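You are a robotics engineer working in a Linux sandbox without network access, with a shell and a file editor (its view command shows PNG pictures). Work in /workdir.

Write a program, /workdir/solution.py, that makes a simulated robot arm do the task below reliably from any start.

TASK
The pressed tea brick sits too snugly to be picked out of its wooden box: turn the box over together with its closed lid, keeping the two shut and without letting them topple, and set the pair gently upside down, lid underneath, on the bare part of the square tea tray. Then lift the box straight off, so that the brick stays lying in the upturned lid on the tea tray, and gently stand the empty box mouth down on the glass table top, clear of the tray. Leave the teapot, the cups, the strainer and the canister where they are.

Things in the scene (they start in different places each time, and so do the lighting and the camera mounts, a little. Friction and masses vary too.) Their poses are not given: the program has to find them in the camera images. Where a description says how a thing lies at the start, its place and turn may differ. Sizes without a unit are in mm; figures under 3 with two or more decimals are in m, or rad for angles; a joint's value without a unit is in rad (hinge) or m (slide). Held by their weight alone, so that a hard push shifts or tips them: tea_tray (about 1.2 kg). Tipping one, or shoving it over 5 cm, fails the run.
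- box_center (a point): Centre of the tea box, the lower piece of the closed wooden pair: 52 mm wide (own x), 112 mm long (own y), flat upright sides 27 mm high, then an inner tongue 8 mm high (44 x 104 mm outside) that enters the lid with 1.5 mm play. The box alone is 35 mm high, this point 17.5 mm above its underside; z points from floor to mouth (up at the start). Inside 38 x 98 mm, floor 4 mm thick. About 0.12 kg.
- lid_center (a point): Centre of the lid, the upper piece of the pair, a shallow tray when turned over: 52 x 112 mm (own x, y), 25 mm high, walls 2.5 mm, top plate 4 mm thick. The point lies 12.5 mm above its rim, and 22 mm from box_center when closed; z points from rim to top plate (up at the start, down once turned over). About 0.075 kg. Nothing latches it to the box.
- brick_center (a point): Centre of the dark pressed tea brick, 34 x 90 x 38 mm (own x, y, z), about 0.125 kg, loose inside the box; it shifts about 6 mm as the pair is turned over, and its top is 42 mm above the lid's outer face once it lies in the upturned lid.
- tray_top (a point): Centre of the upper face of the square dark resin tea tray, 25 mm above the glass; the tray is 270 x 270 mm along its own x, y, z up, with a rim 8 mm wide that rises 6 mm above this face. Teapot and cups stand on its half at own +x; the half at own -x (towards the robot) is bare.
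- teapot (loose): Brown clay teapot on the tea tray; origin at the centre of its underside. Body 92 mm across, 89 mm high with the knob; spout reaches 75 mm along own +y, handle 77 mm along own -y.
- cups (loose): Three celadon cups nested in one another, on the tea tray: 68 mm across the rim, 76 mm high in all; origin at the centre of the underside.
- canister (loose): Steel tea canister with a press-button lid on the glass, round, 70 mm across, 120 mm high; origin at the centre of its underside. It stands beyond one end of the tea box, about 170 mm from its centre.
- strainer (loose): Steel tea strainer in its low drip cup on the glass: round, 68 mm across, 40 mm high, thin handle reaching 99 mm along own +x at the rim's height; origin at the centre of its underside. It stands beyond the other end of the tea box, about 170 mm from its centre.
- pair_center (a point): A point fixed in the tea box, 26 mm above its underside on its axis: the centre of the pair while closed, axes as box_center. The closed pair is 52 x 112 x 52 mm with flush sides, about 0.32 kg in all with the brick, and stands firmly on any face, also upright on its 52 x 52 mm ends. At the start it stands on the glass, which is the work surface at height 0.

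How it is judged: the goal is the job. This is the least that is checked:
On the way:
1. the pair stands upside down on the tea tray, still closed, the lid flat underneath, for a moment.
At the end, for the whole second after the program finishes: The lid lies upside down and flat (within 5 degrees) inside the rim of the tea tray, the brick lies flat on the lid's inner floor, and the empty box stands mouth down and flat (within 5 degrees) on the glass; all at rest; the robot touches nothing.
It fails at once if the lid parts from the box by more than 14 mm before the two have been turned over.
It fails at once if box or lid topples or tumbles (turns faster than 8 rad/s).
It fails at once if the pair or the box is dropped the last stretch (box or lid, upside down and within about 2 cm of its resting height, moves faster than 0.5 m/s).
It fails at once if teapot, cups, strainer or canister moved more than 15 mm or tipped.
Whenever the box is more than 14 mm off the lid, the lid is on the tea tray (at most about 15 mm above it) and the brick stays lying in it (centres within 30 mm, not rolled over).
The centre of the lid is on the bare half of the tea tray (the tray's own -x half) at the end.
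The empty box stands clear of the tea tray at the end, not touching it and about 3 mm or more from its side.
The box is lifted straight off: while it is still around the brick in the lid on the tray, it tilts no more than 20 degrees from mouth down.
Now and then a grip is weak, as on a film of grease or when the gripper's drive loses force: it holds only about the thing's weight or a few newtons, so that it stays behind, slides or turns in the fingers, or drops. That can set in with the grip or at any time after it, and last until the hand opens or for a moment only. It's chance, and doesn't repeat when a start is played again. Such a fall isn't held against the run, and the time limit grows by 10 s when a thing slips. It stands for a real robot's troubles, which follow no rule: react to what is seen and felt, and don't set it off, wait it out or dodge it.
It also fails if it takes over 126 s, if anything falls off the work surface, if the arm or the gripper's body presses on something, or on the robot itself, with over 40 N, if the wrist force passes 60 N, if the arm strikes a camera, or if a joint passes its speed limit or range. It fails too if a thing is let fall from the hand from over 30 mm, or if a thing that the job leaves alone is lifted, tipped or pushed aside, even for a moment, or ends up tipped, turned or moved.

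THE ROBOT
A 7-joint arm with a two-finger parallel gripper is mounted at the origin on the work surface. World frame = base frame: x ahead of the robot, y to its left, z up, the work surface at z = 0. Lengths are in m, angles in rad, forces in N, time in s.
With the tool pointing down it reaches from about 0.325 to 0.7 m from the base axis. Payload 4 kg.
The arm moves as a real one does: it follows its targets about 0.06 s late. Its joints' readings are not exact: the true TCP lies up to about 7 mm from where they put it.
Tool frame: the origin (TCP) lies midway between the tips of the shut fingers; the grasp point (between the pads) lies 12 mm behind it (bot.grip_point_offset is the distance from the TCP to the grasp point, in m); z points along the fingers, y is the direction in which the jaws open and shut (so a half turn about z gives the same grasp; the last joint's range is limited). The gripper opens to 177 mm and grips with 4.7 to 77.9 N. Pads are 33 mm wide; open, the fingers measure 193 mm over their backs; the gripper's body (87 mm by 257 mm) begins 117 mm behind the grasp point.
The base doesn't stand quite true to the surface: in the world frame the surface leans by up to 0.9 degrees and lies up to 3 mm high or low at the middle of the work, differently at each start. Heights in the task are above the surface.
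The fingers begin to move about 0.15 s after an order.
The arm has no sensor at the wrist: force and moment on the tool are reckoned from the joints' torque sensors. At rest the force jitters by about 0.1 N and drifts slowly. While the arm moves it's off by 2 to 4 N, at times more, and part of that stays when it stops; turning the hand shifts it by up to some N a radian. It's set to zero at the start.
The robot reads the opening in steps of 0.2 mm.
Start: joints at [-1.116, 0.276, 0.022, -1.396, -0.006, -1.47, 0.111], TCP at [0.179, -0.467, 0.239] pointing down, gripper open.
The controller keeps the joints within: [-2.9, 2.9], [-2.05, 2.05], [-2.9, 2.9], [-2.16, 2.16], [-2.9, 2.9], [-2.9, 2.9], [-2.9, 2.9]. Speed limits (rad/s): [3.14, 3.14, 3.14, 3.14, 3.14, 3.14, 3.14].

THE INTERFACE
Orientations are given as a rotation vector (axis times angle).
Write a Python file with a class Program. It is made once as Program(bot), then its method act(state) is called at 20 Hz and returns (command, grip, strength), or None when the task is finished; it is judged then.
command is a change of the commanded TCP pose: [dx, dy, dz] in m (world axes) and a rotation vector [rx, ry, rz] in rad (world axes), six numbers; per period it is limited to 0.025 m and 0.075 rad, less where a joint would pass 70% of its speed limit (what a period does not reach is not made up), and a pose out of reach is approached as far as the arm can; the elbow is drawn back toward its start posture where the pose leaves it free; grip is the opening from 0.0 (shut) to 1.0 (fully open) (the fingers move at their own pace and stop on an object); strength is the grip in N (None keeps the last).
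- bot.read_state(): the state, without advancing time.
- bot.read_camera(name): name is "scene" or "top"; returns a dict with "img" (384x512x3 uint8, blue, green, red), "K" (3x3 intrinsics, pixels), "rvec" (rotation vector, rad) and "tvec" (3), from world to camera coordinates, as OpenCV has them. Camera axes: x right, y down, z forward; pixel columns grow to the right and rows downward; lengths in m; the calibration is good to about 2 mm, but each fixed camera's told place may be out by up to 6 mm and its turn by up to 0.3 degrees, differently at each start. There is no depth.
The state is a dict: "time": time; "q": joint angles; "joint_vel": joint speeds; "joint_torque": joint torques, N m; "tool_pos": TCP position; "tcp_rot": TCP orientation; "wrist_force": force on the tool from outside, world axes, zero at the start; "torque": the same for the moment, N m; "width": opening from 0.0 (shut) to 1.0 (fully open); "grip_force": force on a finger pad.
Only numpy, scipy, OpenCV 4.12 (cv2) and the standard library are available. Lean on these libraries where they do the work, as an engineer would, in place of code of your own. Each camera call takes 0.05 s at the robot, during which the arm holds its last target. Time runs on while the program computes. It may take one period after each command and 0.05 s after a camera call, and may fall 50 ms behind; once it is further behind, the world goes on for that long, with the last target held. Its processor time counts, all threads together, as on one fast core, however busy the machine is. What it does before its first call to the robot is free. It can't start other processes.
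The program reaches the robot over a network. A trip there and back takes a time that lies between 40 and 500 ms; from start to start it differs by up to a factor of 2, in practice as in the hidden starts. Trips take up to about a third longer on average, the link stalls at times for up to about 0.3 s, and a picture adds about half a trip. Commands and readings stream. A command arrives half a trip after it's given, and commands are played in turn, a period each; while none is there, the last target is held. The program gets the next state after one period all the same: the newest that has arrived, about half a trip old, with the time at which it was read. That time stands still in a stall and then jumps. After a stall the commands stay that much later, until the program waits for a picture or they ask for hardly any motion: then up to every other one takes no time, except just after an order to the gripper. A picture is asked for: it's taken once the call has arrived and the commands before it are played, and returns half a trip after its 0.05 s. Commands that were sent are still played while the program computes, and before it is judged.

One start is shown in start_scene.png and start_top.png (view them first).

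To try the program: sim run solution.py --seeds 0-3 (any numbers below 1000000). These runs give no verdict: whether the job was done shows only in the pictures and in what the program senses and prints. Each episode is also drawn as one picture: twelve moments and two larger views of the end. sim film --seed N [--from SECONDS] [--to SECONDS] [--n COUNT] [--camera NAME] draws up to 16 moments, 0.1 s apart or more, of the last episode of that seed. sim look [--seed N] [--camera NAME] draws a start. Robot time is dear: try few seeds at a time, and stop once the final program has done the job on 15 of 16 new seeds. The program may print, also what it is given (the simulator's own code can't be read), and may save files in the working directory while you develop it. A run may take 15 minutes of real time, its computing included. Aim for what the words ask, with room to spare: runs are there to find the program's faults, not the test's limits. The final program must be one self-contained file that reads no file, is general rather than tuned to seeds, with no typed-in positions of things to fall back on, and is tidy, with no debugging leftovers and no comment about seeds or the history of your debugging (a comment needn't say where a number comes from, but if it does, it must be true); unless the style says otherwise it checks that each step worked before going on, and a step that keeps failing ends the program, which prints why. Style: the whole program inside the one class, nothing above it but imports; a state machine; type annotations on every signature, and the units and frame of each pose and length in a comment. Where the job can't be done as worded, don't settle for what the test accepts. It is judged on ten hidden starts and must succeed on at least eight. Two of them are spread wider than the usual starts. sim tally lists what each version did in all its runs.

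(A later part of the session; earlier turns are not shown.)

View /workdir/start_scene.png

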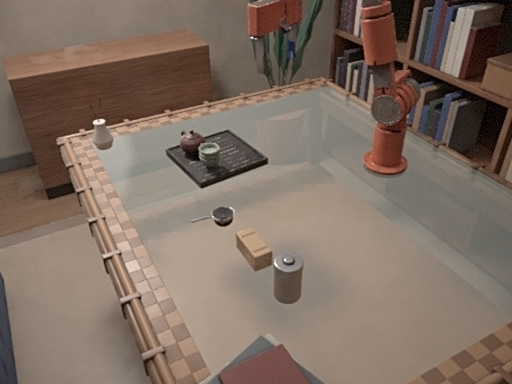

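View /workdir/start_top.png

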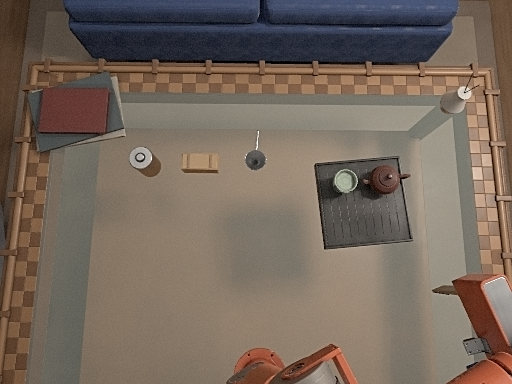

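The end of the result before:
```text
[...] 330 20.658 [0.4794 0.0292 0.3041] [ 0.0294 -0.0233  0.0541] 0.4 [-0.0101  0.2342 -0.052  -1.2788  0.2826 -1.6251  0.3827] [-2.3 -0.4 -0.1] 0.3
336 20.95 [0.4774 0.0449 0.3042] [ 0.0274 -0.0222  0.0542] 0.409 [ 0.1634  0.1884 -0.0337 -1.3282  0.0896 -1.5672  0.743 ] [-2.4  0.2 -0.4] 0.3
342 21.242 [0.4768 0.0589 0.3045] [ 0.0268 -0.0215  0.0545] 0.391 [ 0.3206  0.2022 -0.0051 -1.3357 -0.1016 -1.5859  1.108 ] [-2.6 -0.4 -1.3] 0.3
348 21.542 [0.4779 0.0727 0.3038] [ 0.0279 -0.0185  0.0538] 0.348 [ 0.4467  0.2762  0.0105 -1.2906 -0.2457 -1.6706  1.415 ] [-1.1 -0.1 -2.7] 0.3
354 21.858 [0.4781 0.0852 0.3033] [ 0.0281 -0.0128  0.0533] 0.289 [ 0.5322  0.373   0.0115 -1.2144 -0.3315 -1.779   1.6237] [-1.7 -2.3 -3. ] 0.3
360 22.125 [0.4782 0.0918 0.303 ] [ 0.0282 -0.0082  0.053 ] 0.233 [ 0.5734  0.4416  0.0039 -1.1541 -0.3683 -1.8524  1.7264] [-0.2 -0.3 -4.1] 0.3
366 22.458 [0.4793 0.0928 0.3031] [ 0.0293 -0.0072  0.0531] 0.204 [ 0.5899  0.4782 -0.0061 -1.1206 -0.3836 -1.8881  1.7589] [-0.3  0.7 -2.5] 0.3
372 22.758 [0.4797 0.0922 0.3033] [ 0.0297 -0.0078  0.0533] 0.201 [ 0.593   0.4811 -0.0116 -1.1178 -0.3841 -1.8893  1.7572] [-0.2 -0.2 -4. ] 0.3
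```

```bash
cd /workdir && cat > dev/fk.py <<'EOF'
import pickle,numpy as np
from scipy.spatial.transform import Rotation as R
from scipy.optimize import least_squares
np.set_printoptions(precision=4,suppress=True,linewidth=200)
log,imgs=pickle.load(open('dev/probe1.pkl','rb'))
Q=np.array([l[0]['q'] for l in log]);P=np.array([l[0]['tool_pos'] for l in log]);RR=R.from_rotvec([l[0]['tcp_rot'] for l in log])
def fk(x,Q):
    w=x[:21].reshape(7,3); w=w/np.linalg.norm(w,axis=1)[:,None]; c=x[21:42].reshape(7,3)
    r=R.identity(len(Q)); p=np.zeros((len(Q),3))
    for i in range(7):
        ri=R.from_rotvec(Q[:,i:i+1]*w[i]); p=p+r.apply(c[i]-ri.apply(c[i])); r=r*ri
    return p+r.apply(x[42:45]), r*R.from_rotvec(x[45:48])
def res(x):
    p,r=fk(x,Q); w=x[:21].reshape(7,3); c=x[21:42].reshape(7,3)
    return np.r_[(p-P).ravel(),.3*(r*RR.inv()).as_rotvec().ravel(),1e-3*(np.linalg.norm(w,axis=1)-1),1e-3*(w*c).sum(1)]
w=np.array([[0,0,1],[0,1,0],[0,0,1],[0,-1,0],[0,0,1],[0,-1,0],[0,0,1]],float)
c=np.array([[0,0,0],[0,0,.3],[0,0,0],[0,0,.7],[0,0,0],[0,0,1.1],[0,0,0]],float)
best=None
for yaw in (0,np.pi):
    o=least_squares(res,np.r_[w.ravel(),c.ravel(),0,0,1.4,0,0,yaw+.01])
    if best is None or o.cost<best.cost: best=o
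x=best.x; print(best.cost,np.abs(best.fun).max()); print(x[:21].reshape(7,3)); print(x[21:42].reshape(7,3)); print(x[42:])
EOF
python3 dev/fk.py
```

View /workdir/dev/a.png

```text
4.5839237361739194e-29 1.1934897514720433e-15
[[ 0. -0.  1.]
 [ 0.  1.  0.]
 [ 0.  0.  1.]
 [ 0. -1. -0.]
 [ 0. -0.  1.]
 [ 0. -1. -0.]
 [ 0.  0.  1.]]
[[ 0.      0.      0.    ]
 [-0.     -0.      0.2339]
 [-0.      0.0656 -0.    ]
 [-0.      0.      0.6825]
 [-0.     -0.0002  0.    ]
 [-0.     -0.      1.0578]
 [-0.     -0.0528 -0.    ]]
[-0.     -0.0528  1.4466 -0.     -0.      3.1416]
```

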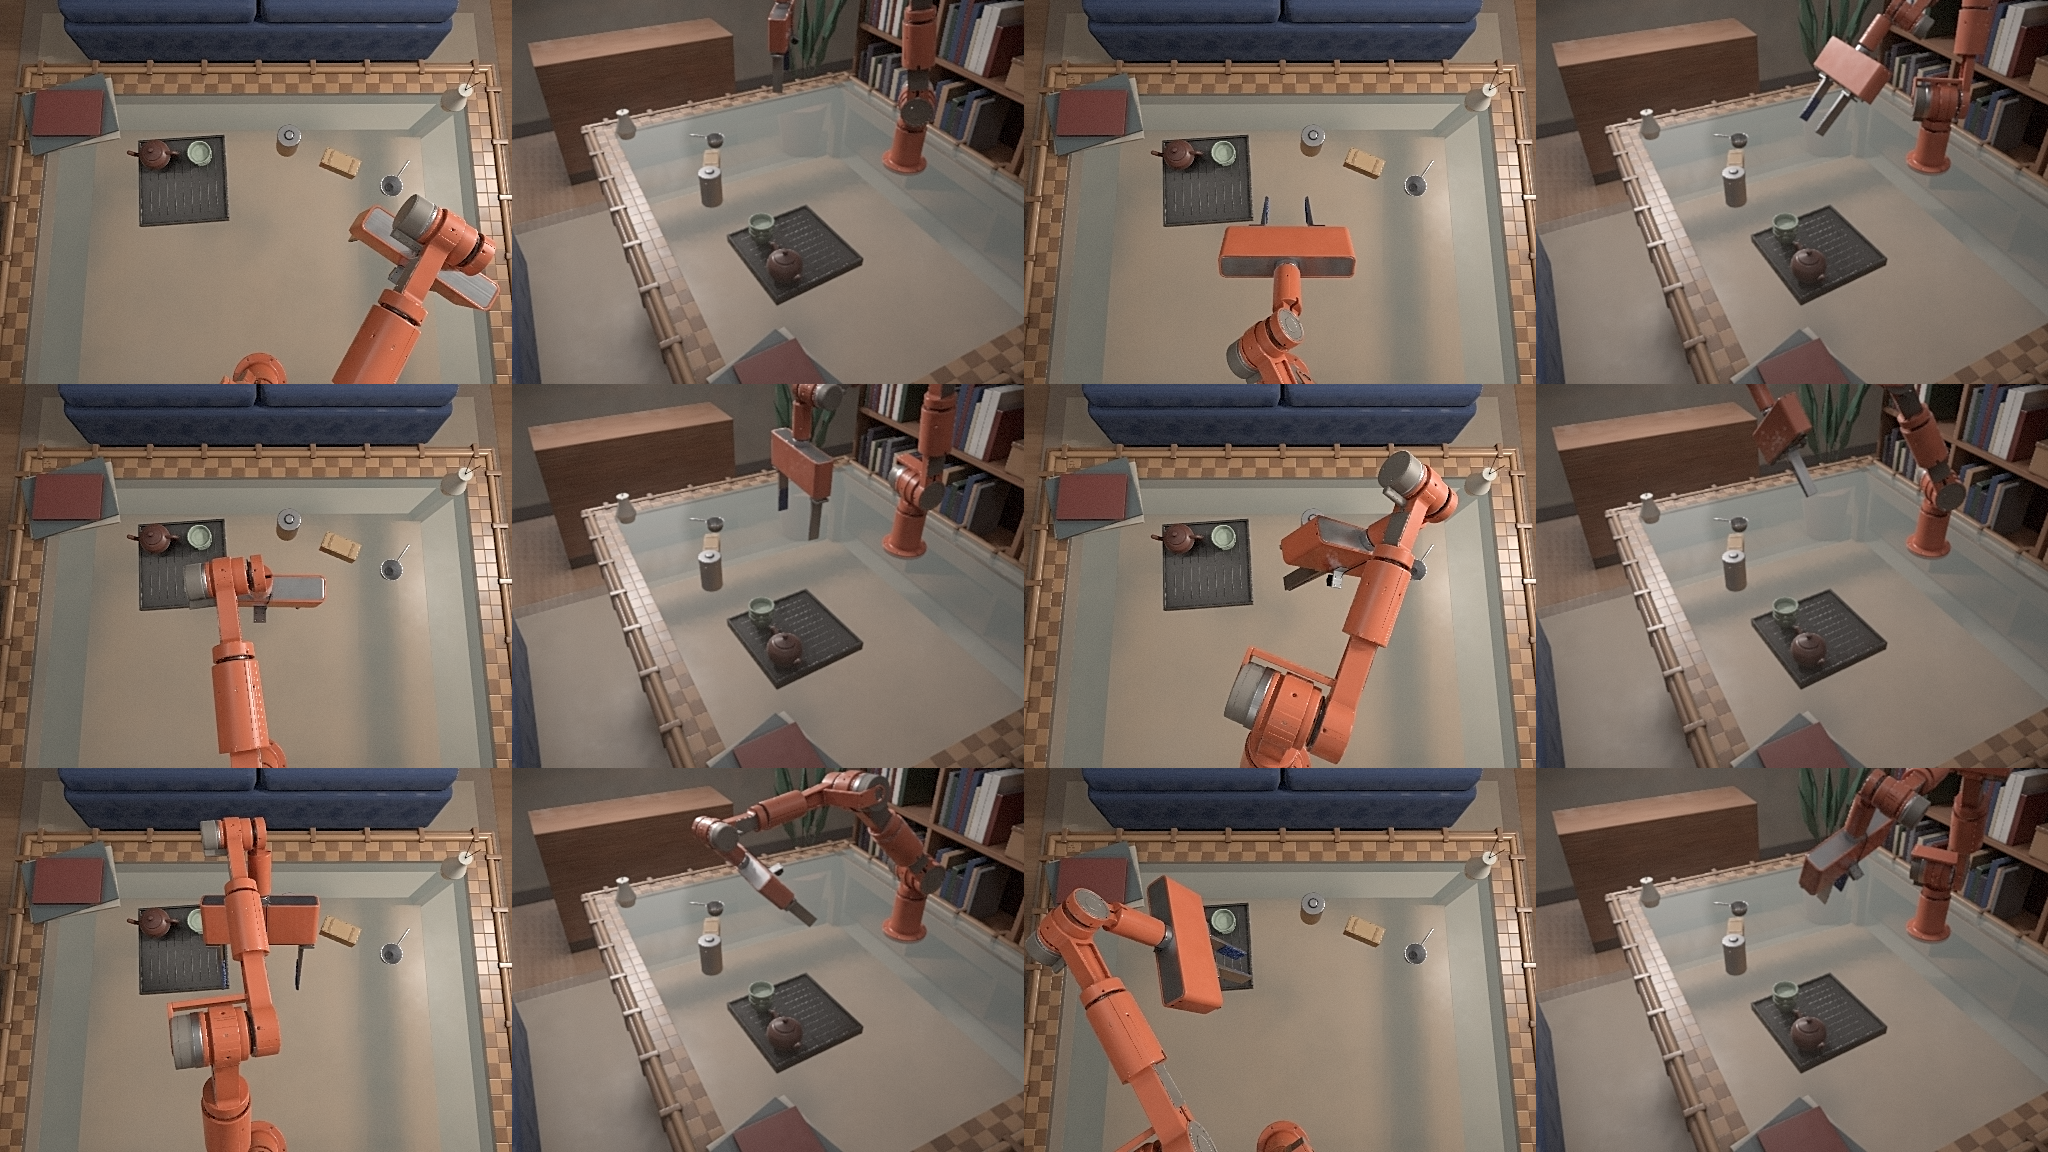

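```bash
cd /workdir && cat > dev/z.py <<'EOF'
import pickle,numpy as np,cv2
log,imgs=pickle.load(open('dev/probe1.pkl','rb'))
def crop(im,c,h=32,s=400): 
    return cv2.resize(cv2.getRectSubPix(im,(2*h,2*h),c),(s,s),interpolation=cv2.INTER_CUBIC)
a=[crop(imgs[0]['top']['img'],(340,163)),crop(cv2.imread('start_top.png'),(200,163)),crop(cv2.imread('pics/look_4.png'),(191,162)),crop(imgs[0]['top']['img'],(184,180),56)]
b=[crop(imgs[0]['scene']['img'],(199,163)),crop(cv2.imread('start_scene.png'),(253,250)),crop(cv2.imread('pics/look_1.png'),(255,252)),crop(cv2.imread('pics/look_2.png'),(208,172))]
c=[crop(imgs[2]['scene']['img'],(290,100),64),crop(imgs[3]['scene']['img'],(260,110),64),crop(imgs[4]['scene']['img'],(310,90),64),crop(imgs[5]['top']['img'],(310,170),64)]
cv2.imwrite('dev/a.png',np.vstack([np.hstack(x) for x in (a,b,c)]))
EOF
python3 dev/z.py
```

View /workdir/dev/a.png

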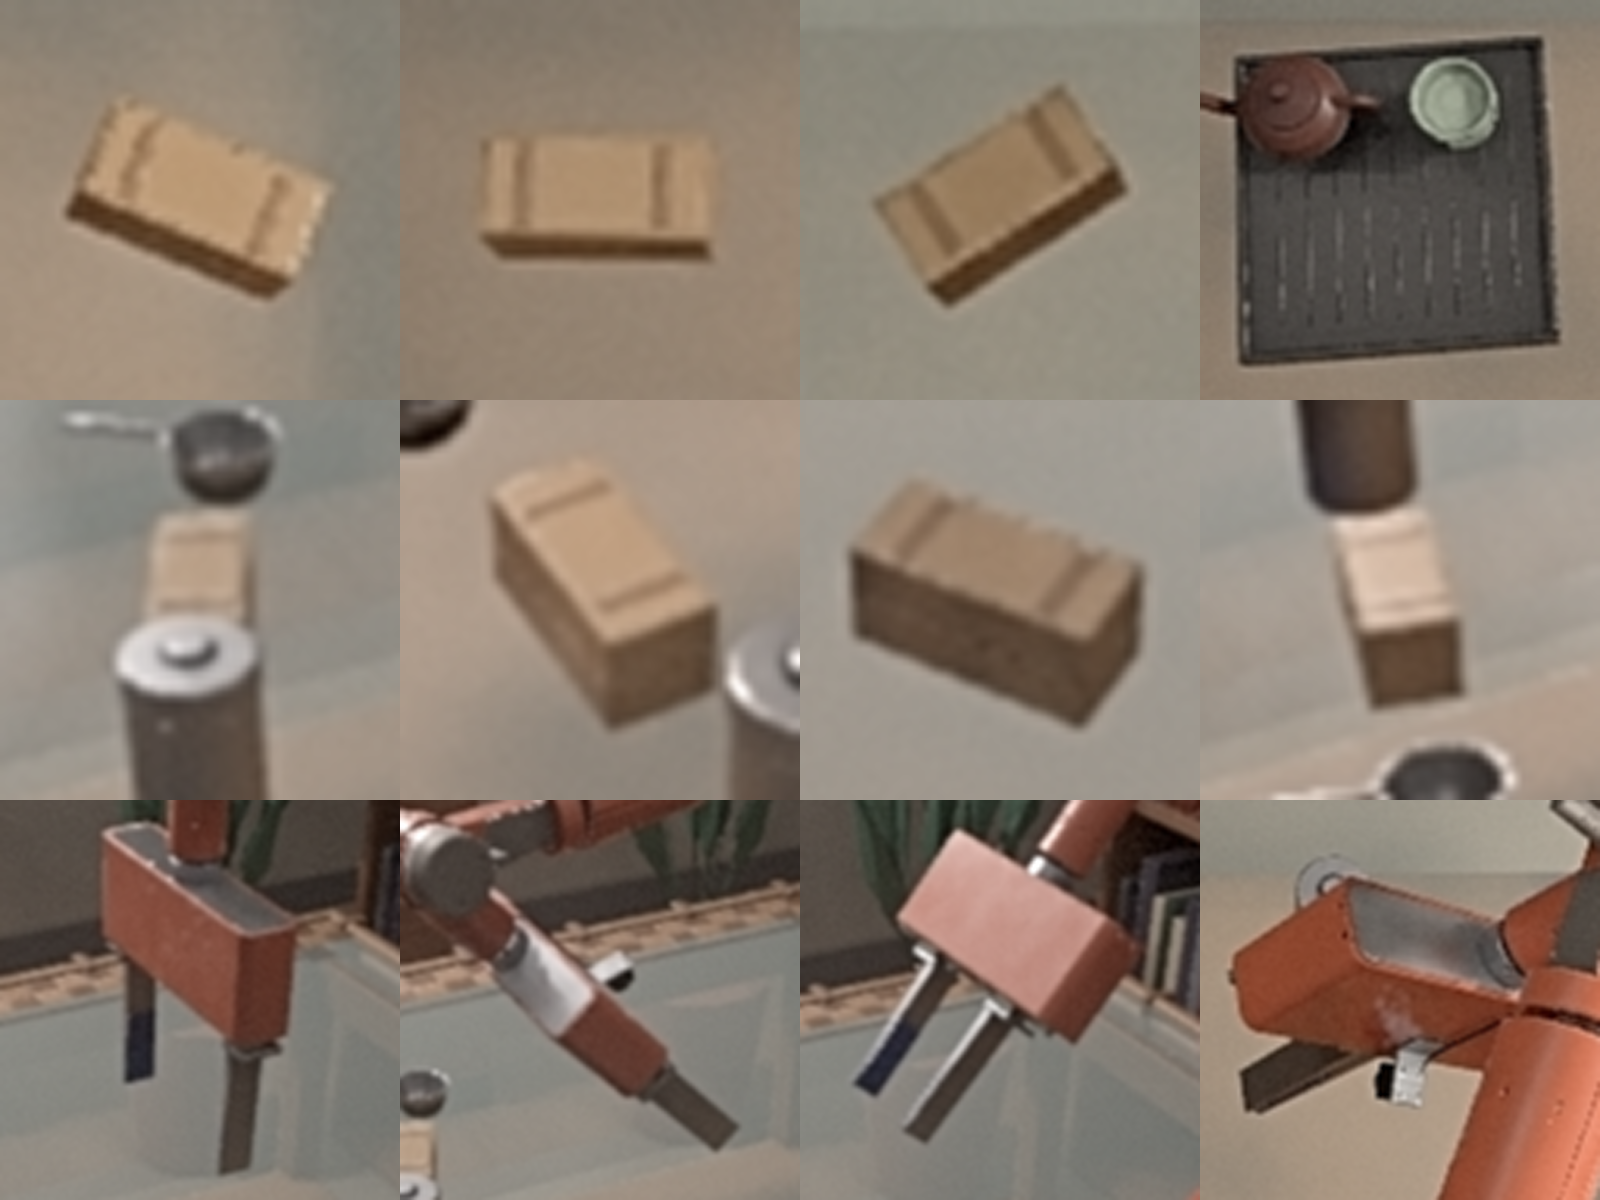

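```bash
cd /workdir && mkdir -p dev/starts && cat > dev/snap.py <<'EOF'
import numpy as np, pickle, glob
class Program:
    def __init__(s, bot): s.bot=bot; s.n=0
    def act(s,st):
        if s.n==0:
            s.t0=st['time']; s.d={n:s.bot.read_camera(n) for n in ('top','scene')}; s.n=1
            return np.zeros(6),1.0,None
        k=len(glob.glob('/workdir/dev/starts/*.pkl'))
        import time
        pickle.dump(s.d,open('/workdir/dev/starts/%d.pkl'%time.time_ns(),'wb')); print(st['time']-s.t0)
        return None
EOF
time sim run dev/snap.py --seeds 1-24 | grep -v -e peaks -e printed -e drawn | paste - - ; ls dev/starts | wc -l
cat > dev/m.py <<'EOF'
import pickle,glob,cv2,numpy as np
D=[pickle.load(open(f,'rb')) for f in sorted(glob.glob('dev/starts/*.pkl'))]
for n in ('top','scene'):
    ims=[d[n]['img'][60:330,40:480] for d in D]
    cv2.imwrite(f'dev/{n}.png',np.vstack([np.hstack(ims[i:i+4]) for i in range(0,24,4)]))
    for d in D[:5]:
        c=d[n];Rm=cv2.Rodrigues(np.array(c['rvec']))[0];print(n,(-Rm.T@c['tvec']).round(3),c['K'][0].round(1))
EOF
python3 dev/m.py
```

```text
seed 1: ran (2.53 s)	    0.9167
seed 2: ran (2.33 s)	    0.75
seed 3: ran (2.24 s)	    0.725
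seed 4: ran (2.3 s)	    0.7417
seed 5: ran (2.38 s)	    0.8083
seed 6: ran (2.11 s)	    0.6167
seed 7: ran (2.63 s)	    0.9833
seed 8: ran (2.14 s)	    0.6417
seed 9: ran (2.28 s)	    0.7167
seed 10: ran (2.69 s)	    0.9083
seed 11: ran (2.59 s)	    0.9583
seed 12: ran (2.2 s)	    0.6667
seed 13: ran (2.52 s)	    0.9083
seed 14: ran (2.57 s)	    0.9417
seed 15: ran (2.54 s)	    0.9417
seed 16: ran (2.14 s)	    0.65
seed 17: ran (2.58 s)	    0.925
seed 18: ran (2.58 s)	    0.9417
seed 19: ran (2.38 s)	    0.8167
seed 20: ran (2.73 s)	    1.0583
seed 21: ran (2.1 s)	    0.6167
seed 22: ran (2.28 s)	    0.725
seed 23: ran (2.28 s)	    0.725
seed 24: ran (2.61 s)	    0.975
24 run	
24
top [0.33  0.004 1.2  ] [383.2   0.  260.4]
top [0.331 0.014 1.204] [383.2   0.  260.4]
top [0.338 0.01  1.202] [383.2   0.  260.4]
top [ 3.350e-01 -1.000e-03  1.208e+00] [383.2   0.  260.4]
top [ 0.373 -0.008  1.197] [383.2   0.  260.4]
scene [1.062 1.009 0.898] [463.3   0.  258.9]
scene [1.074 1.019 0.898] [463.3   0.  258.9]
scene [1.07  1.001 0.855] [463.3   0.  258.9]
scene [1.081 1.04  0.883] [463.3   0.  258.9]
scene [1.068 1.014 0.893] [463.3   0.  258.9]

real	1m1.698s
user	0m0.059s
sys	0m0.023s
```

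View /workdir/dev/top.png

View /workdir/dev/scene.png

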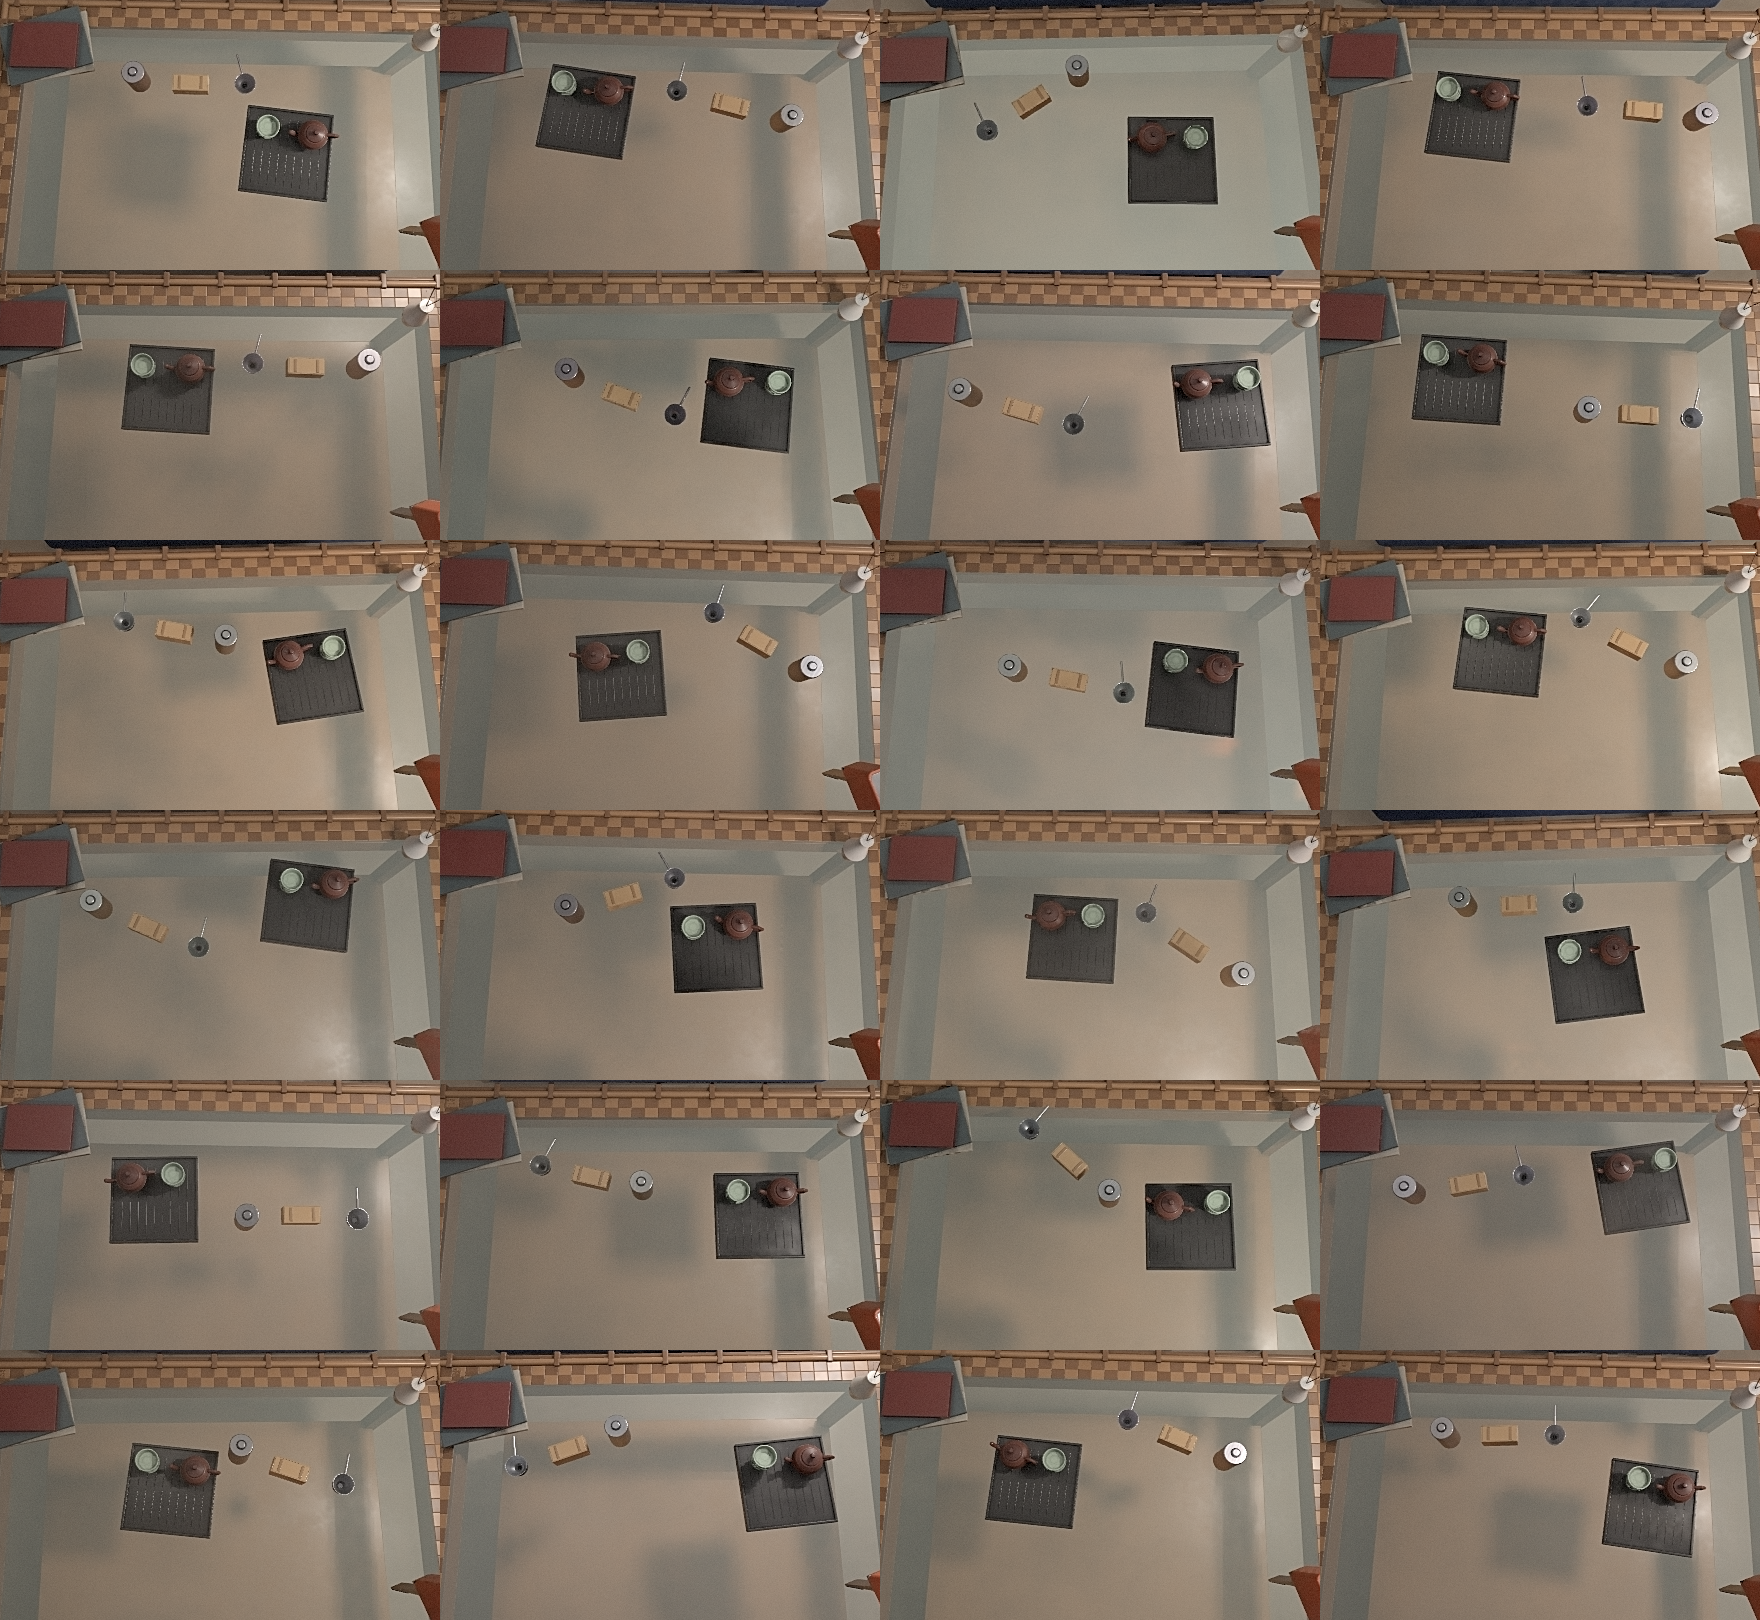

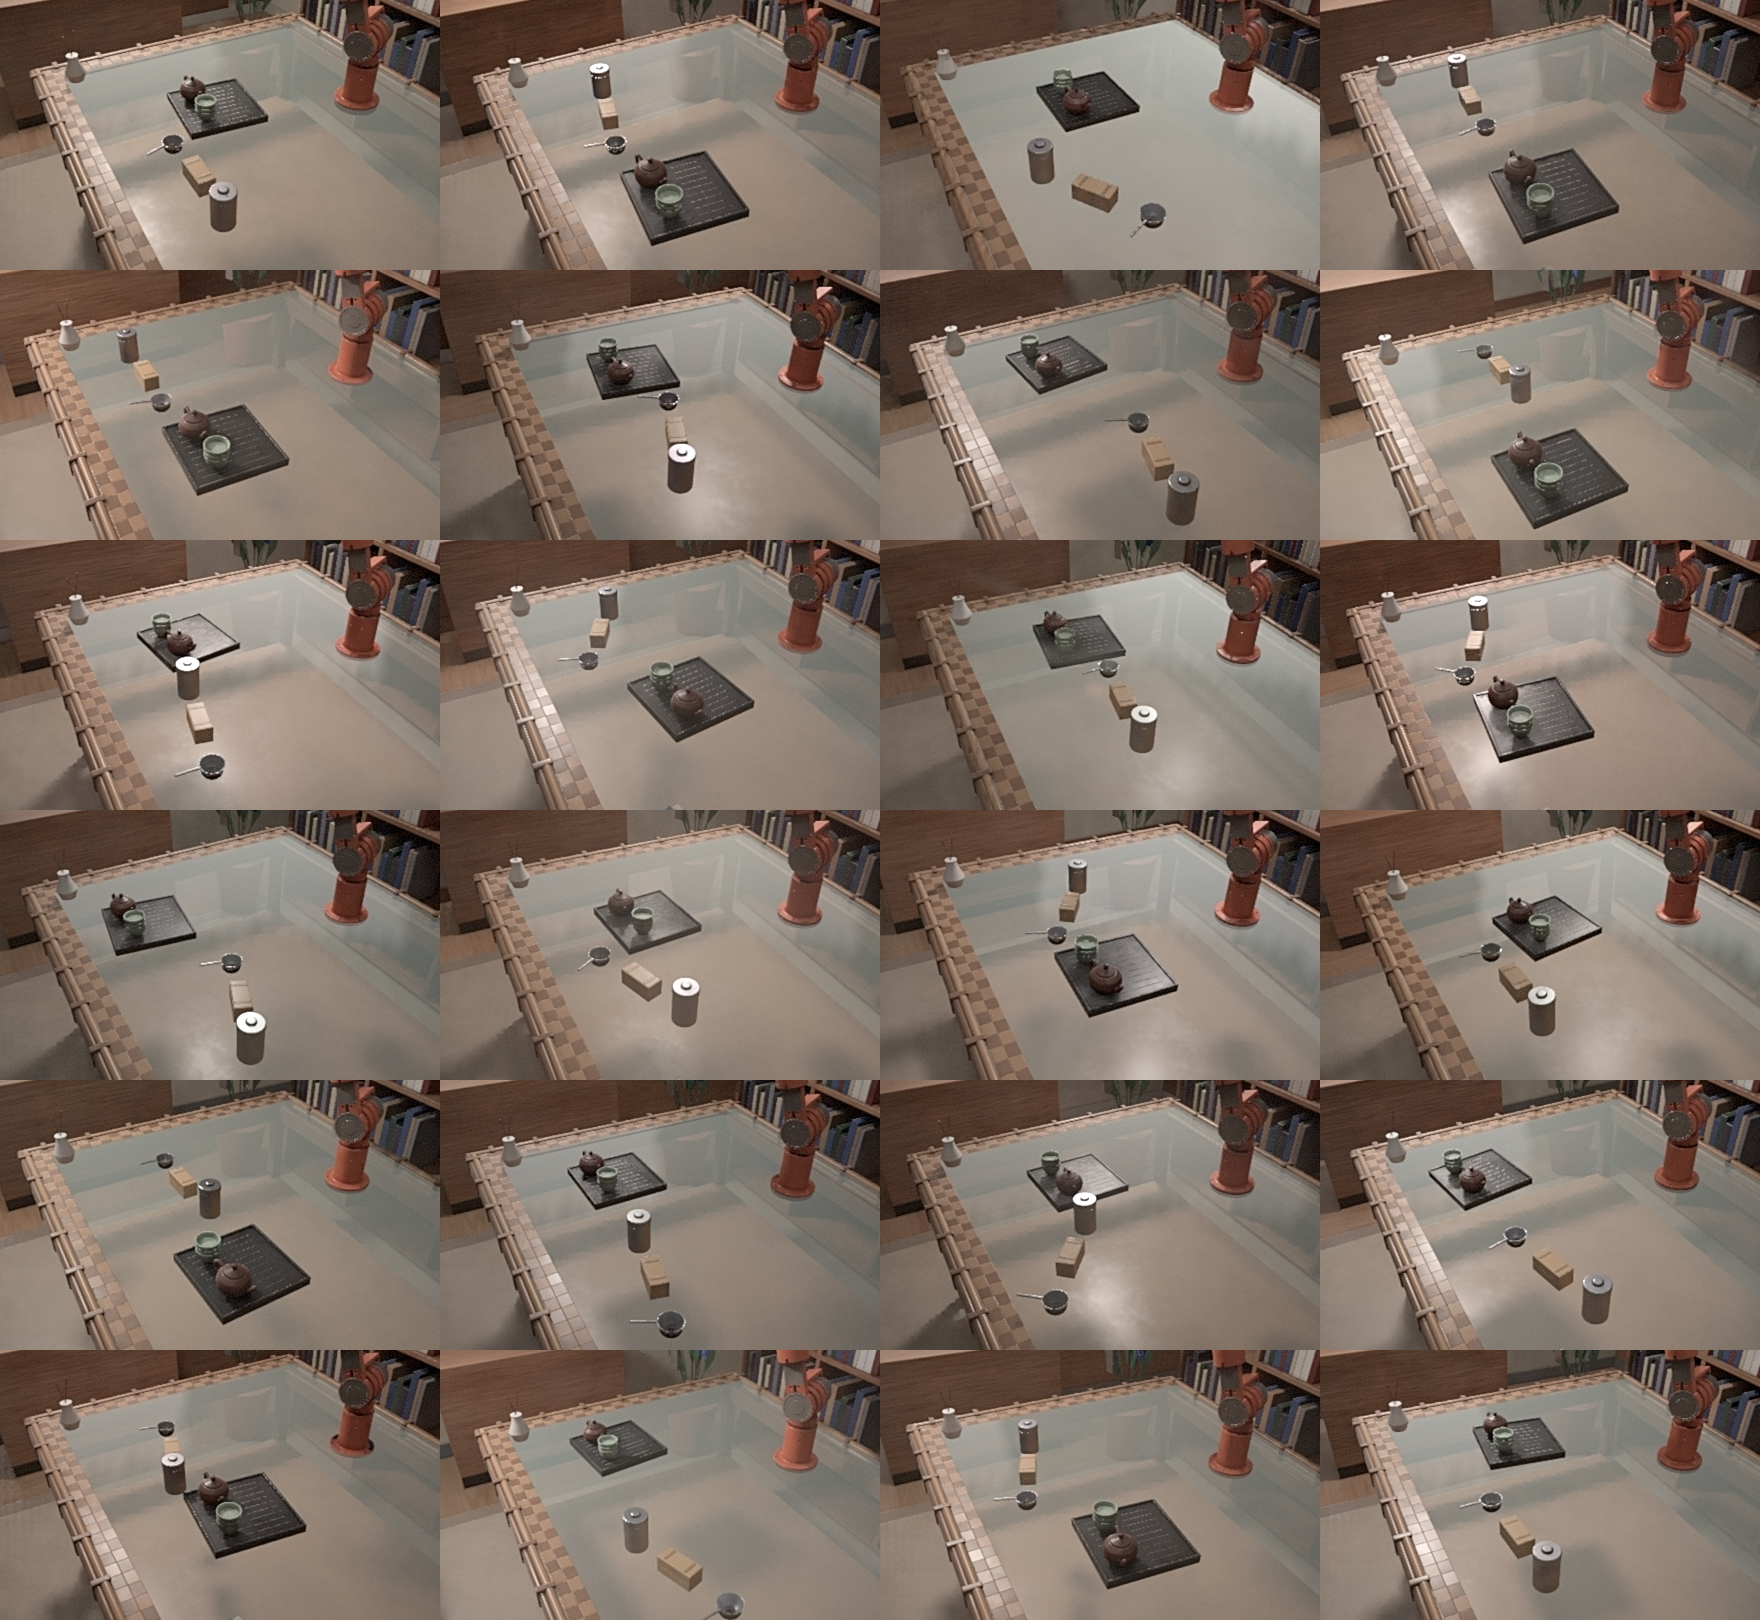

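```bash
cd /workdir && cat > dev/f.py <<'EOF'
import pickle,glob,cv2,numpy as np
D=[pickle.load(open(f,'rb')) for f in sorted(glob.glob('dev/starts/*.pkl'))]
rows=[]
for k in (0,2,6,10,21):
    r=[]
    for n in ('top','scene'):
        im=D[k][n]['img'][60:384,40:480].astype(np.float32); L=np.log(cv2.GaussianBlur(im,(0,0),.7)+12)
        y=L[...,1]-L[...,0]; red=L[...,2]-L[...,1]
        r+= [np.clip(y*500+30,0,255),np.clip(red*400+30,0,255)]
    rows.append(np.hstack(r))
cv2.imwrite('dev/a.png',np.vstack(rows).astype(np.uint8))
EOF
python3 dev/f.py
```

View /workdir/dev/a.png

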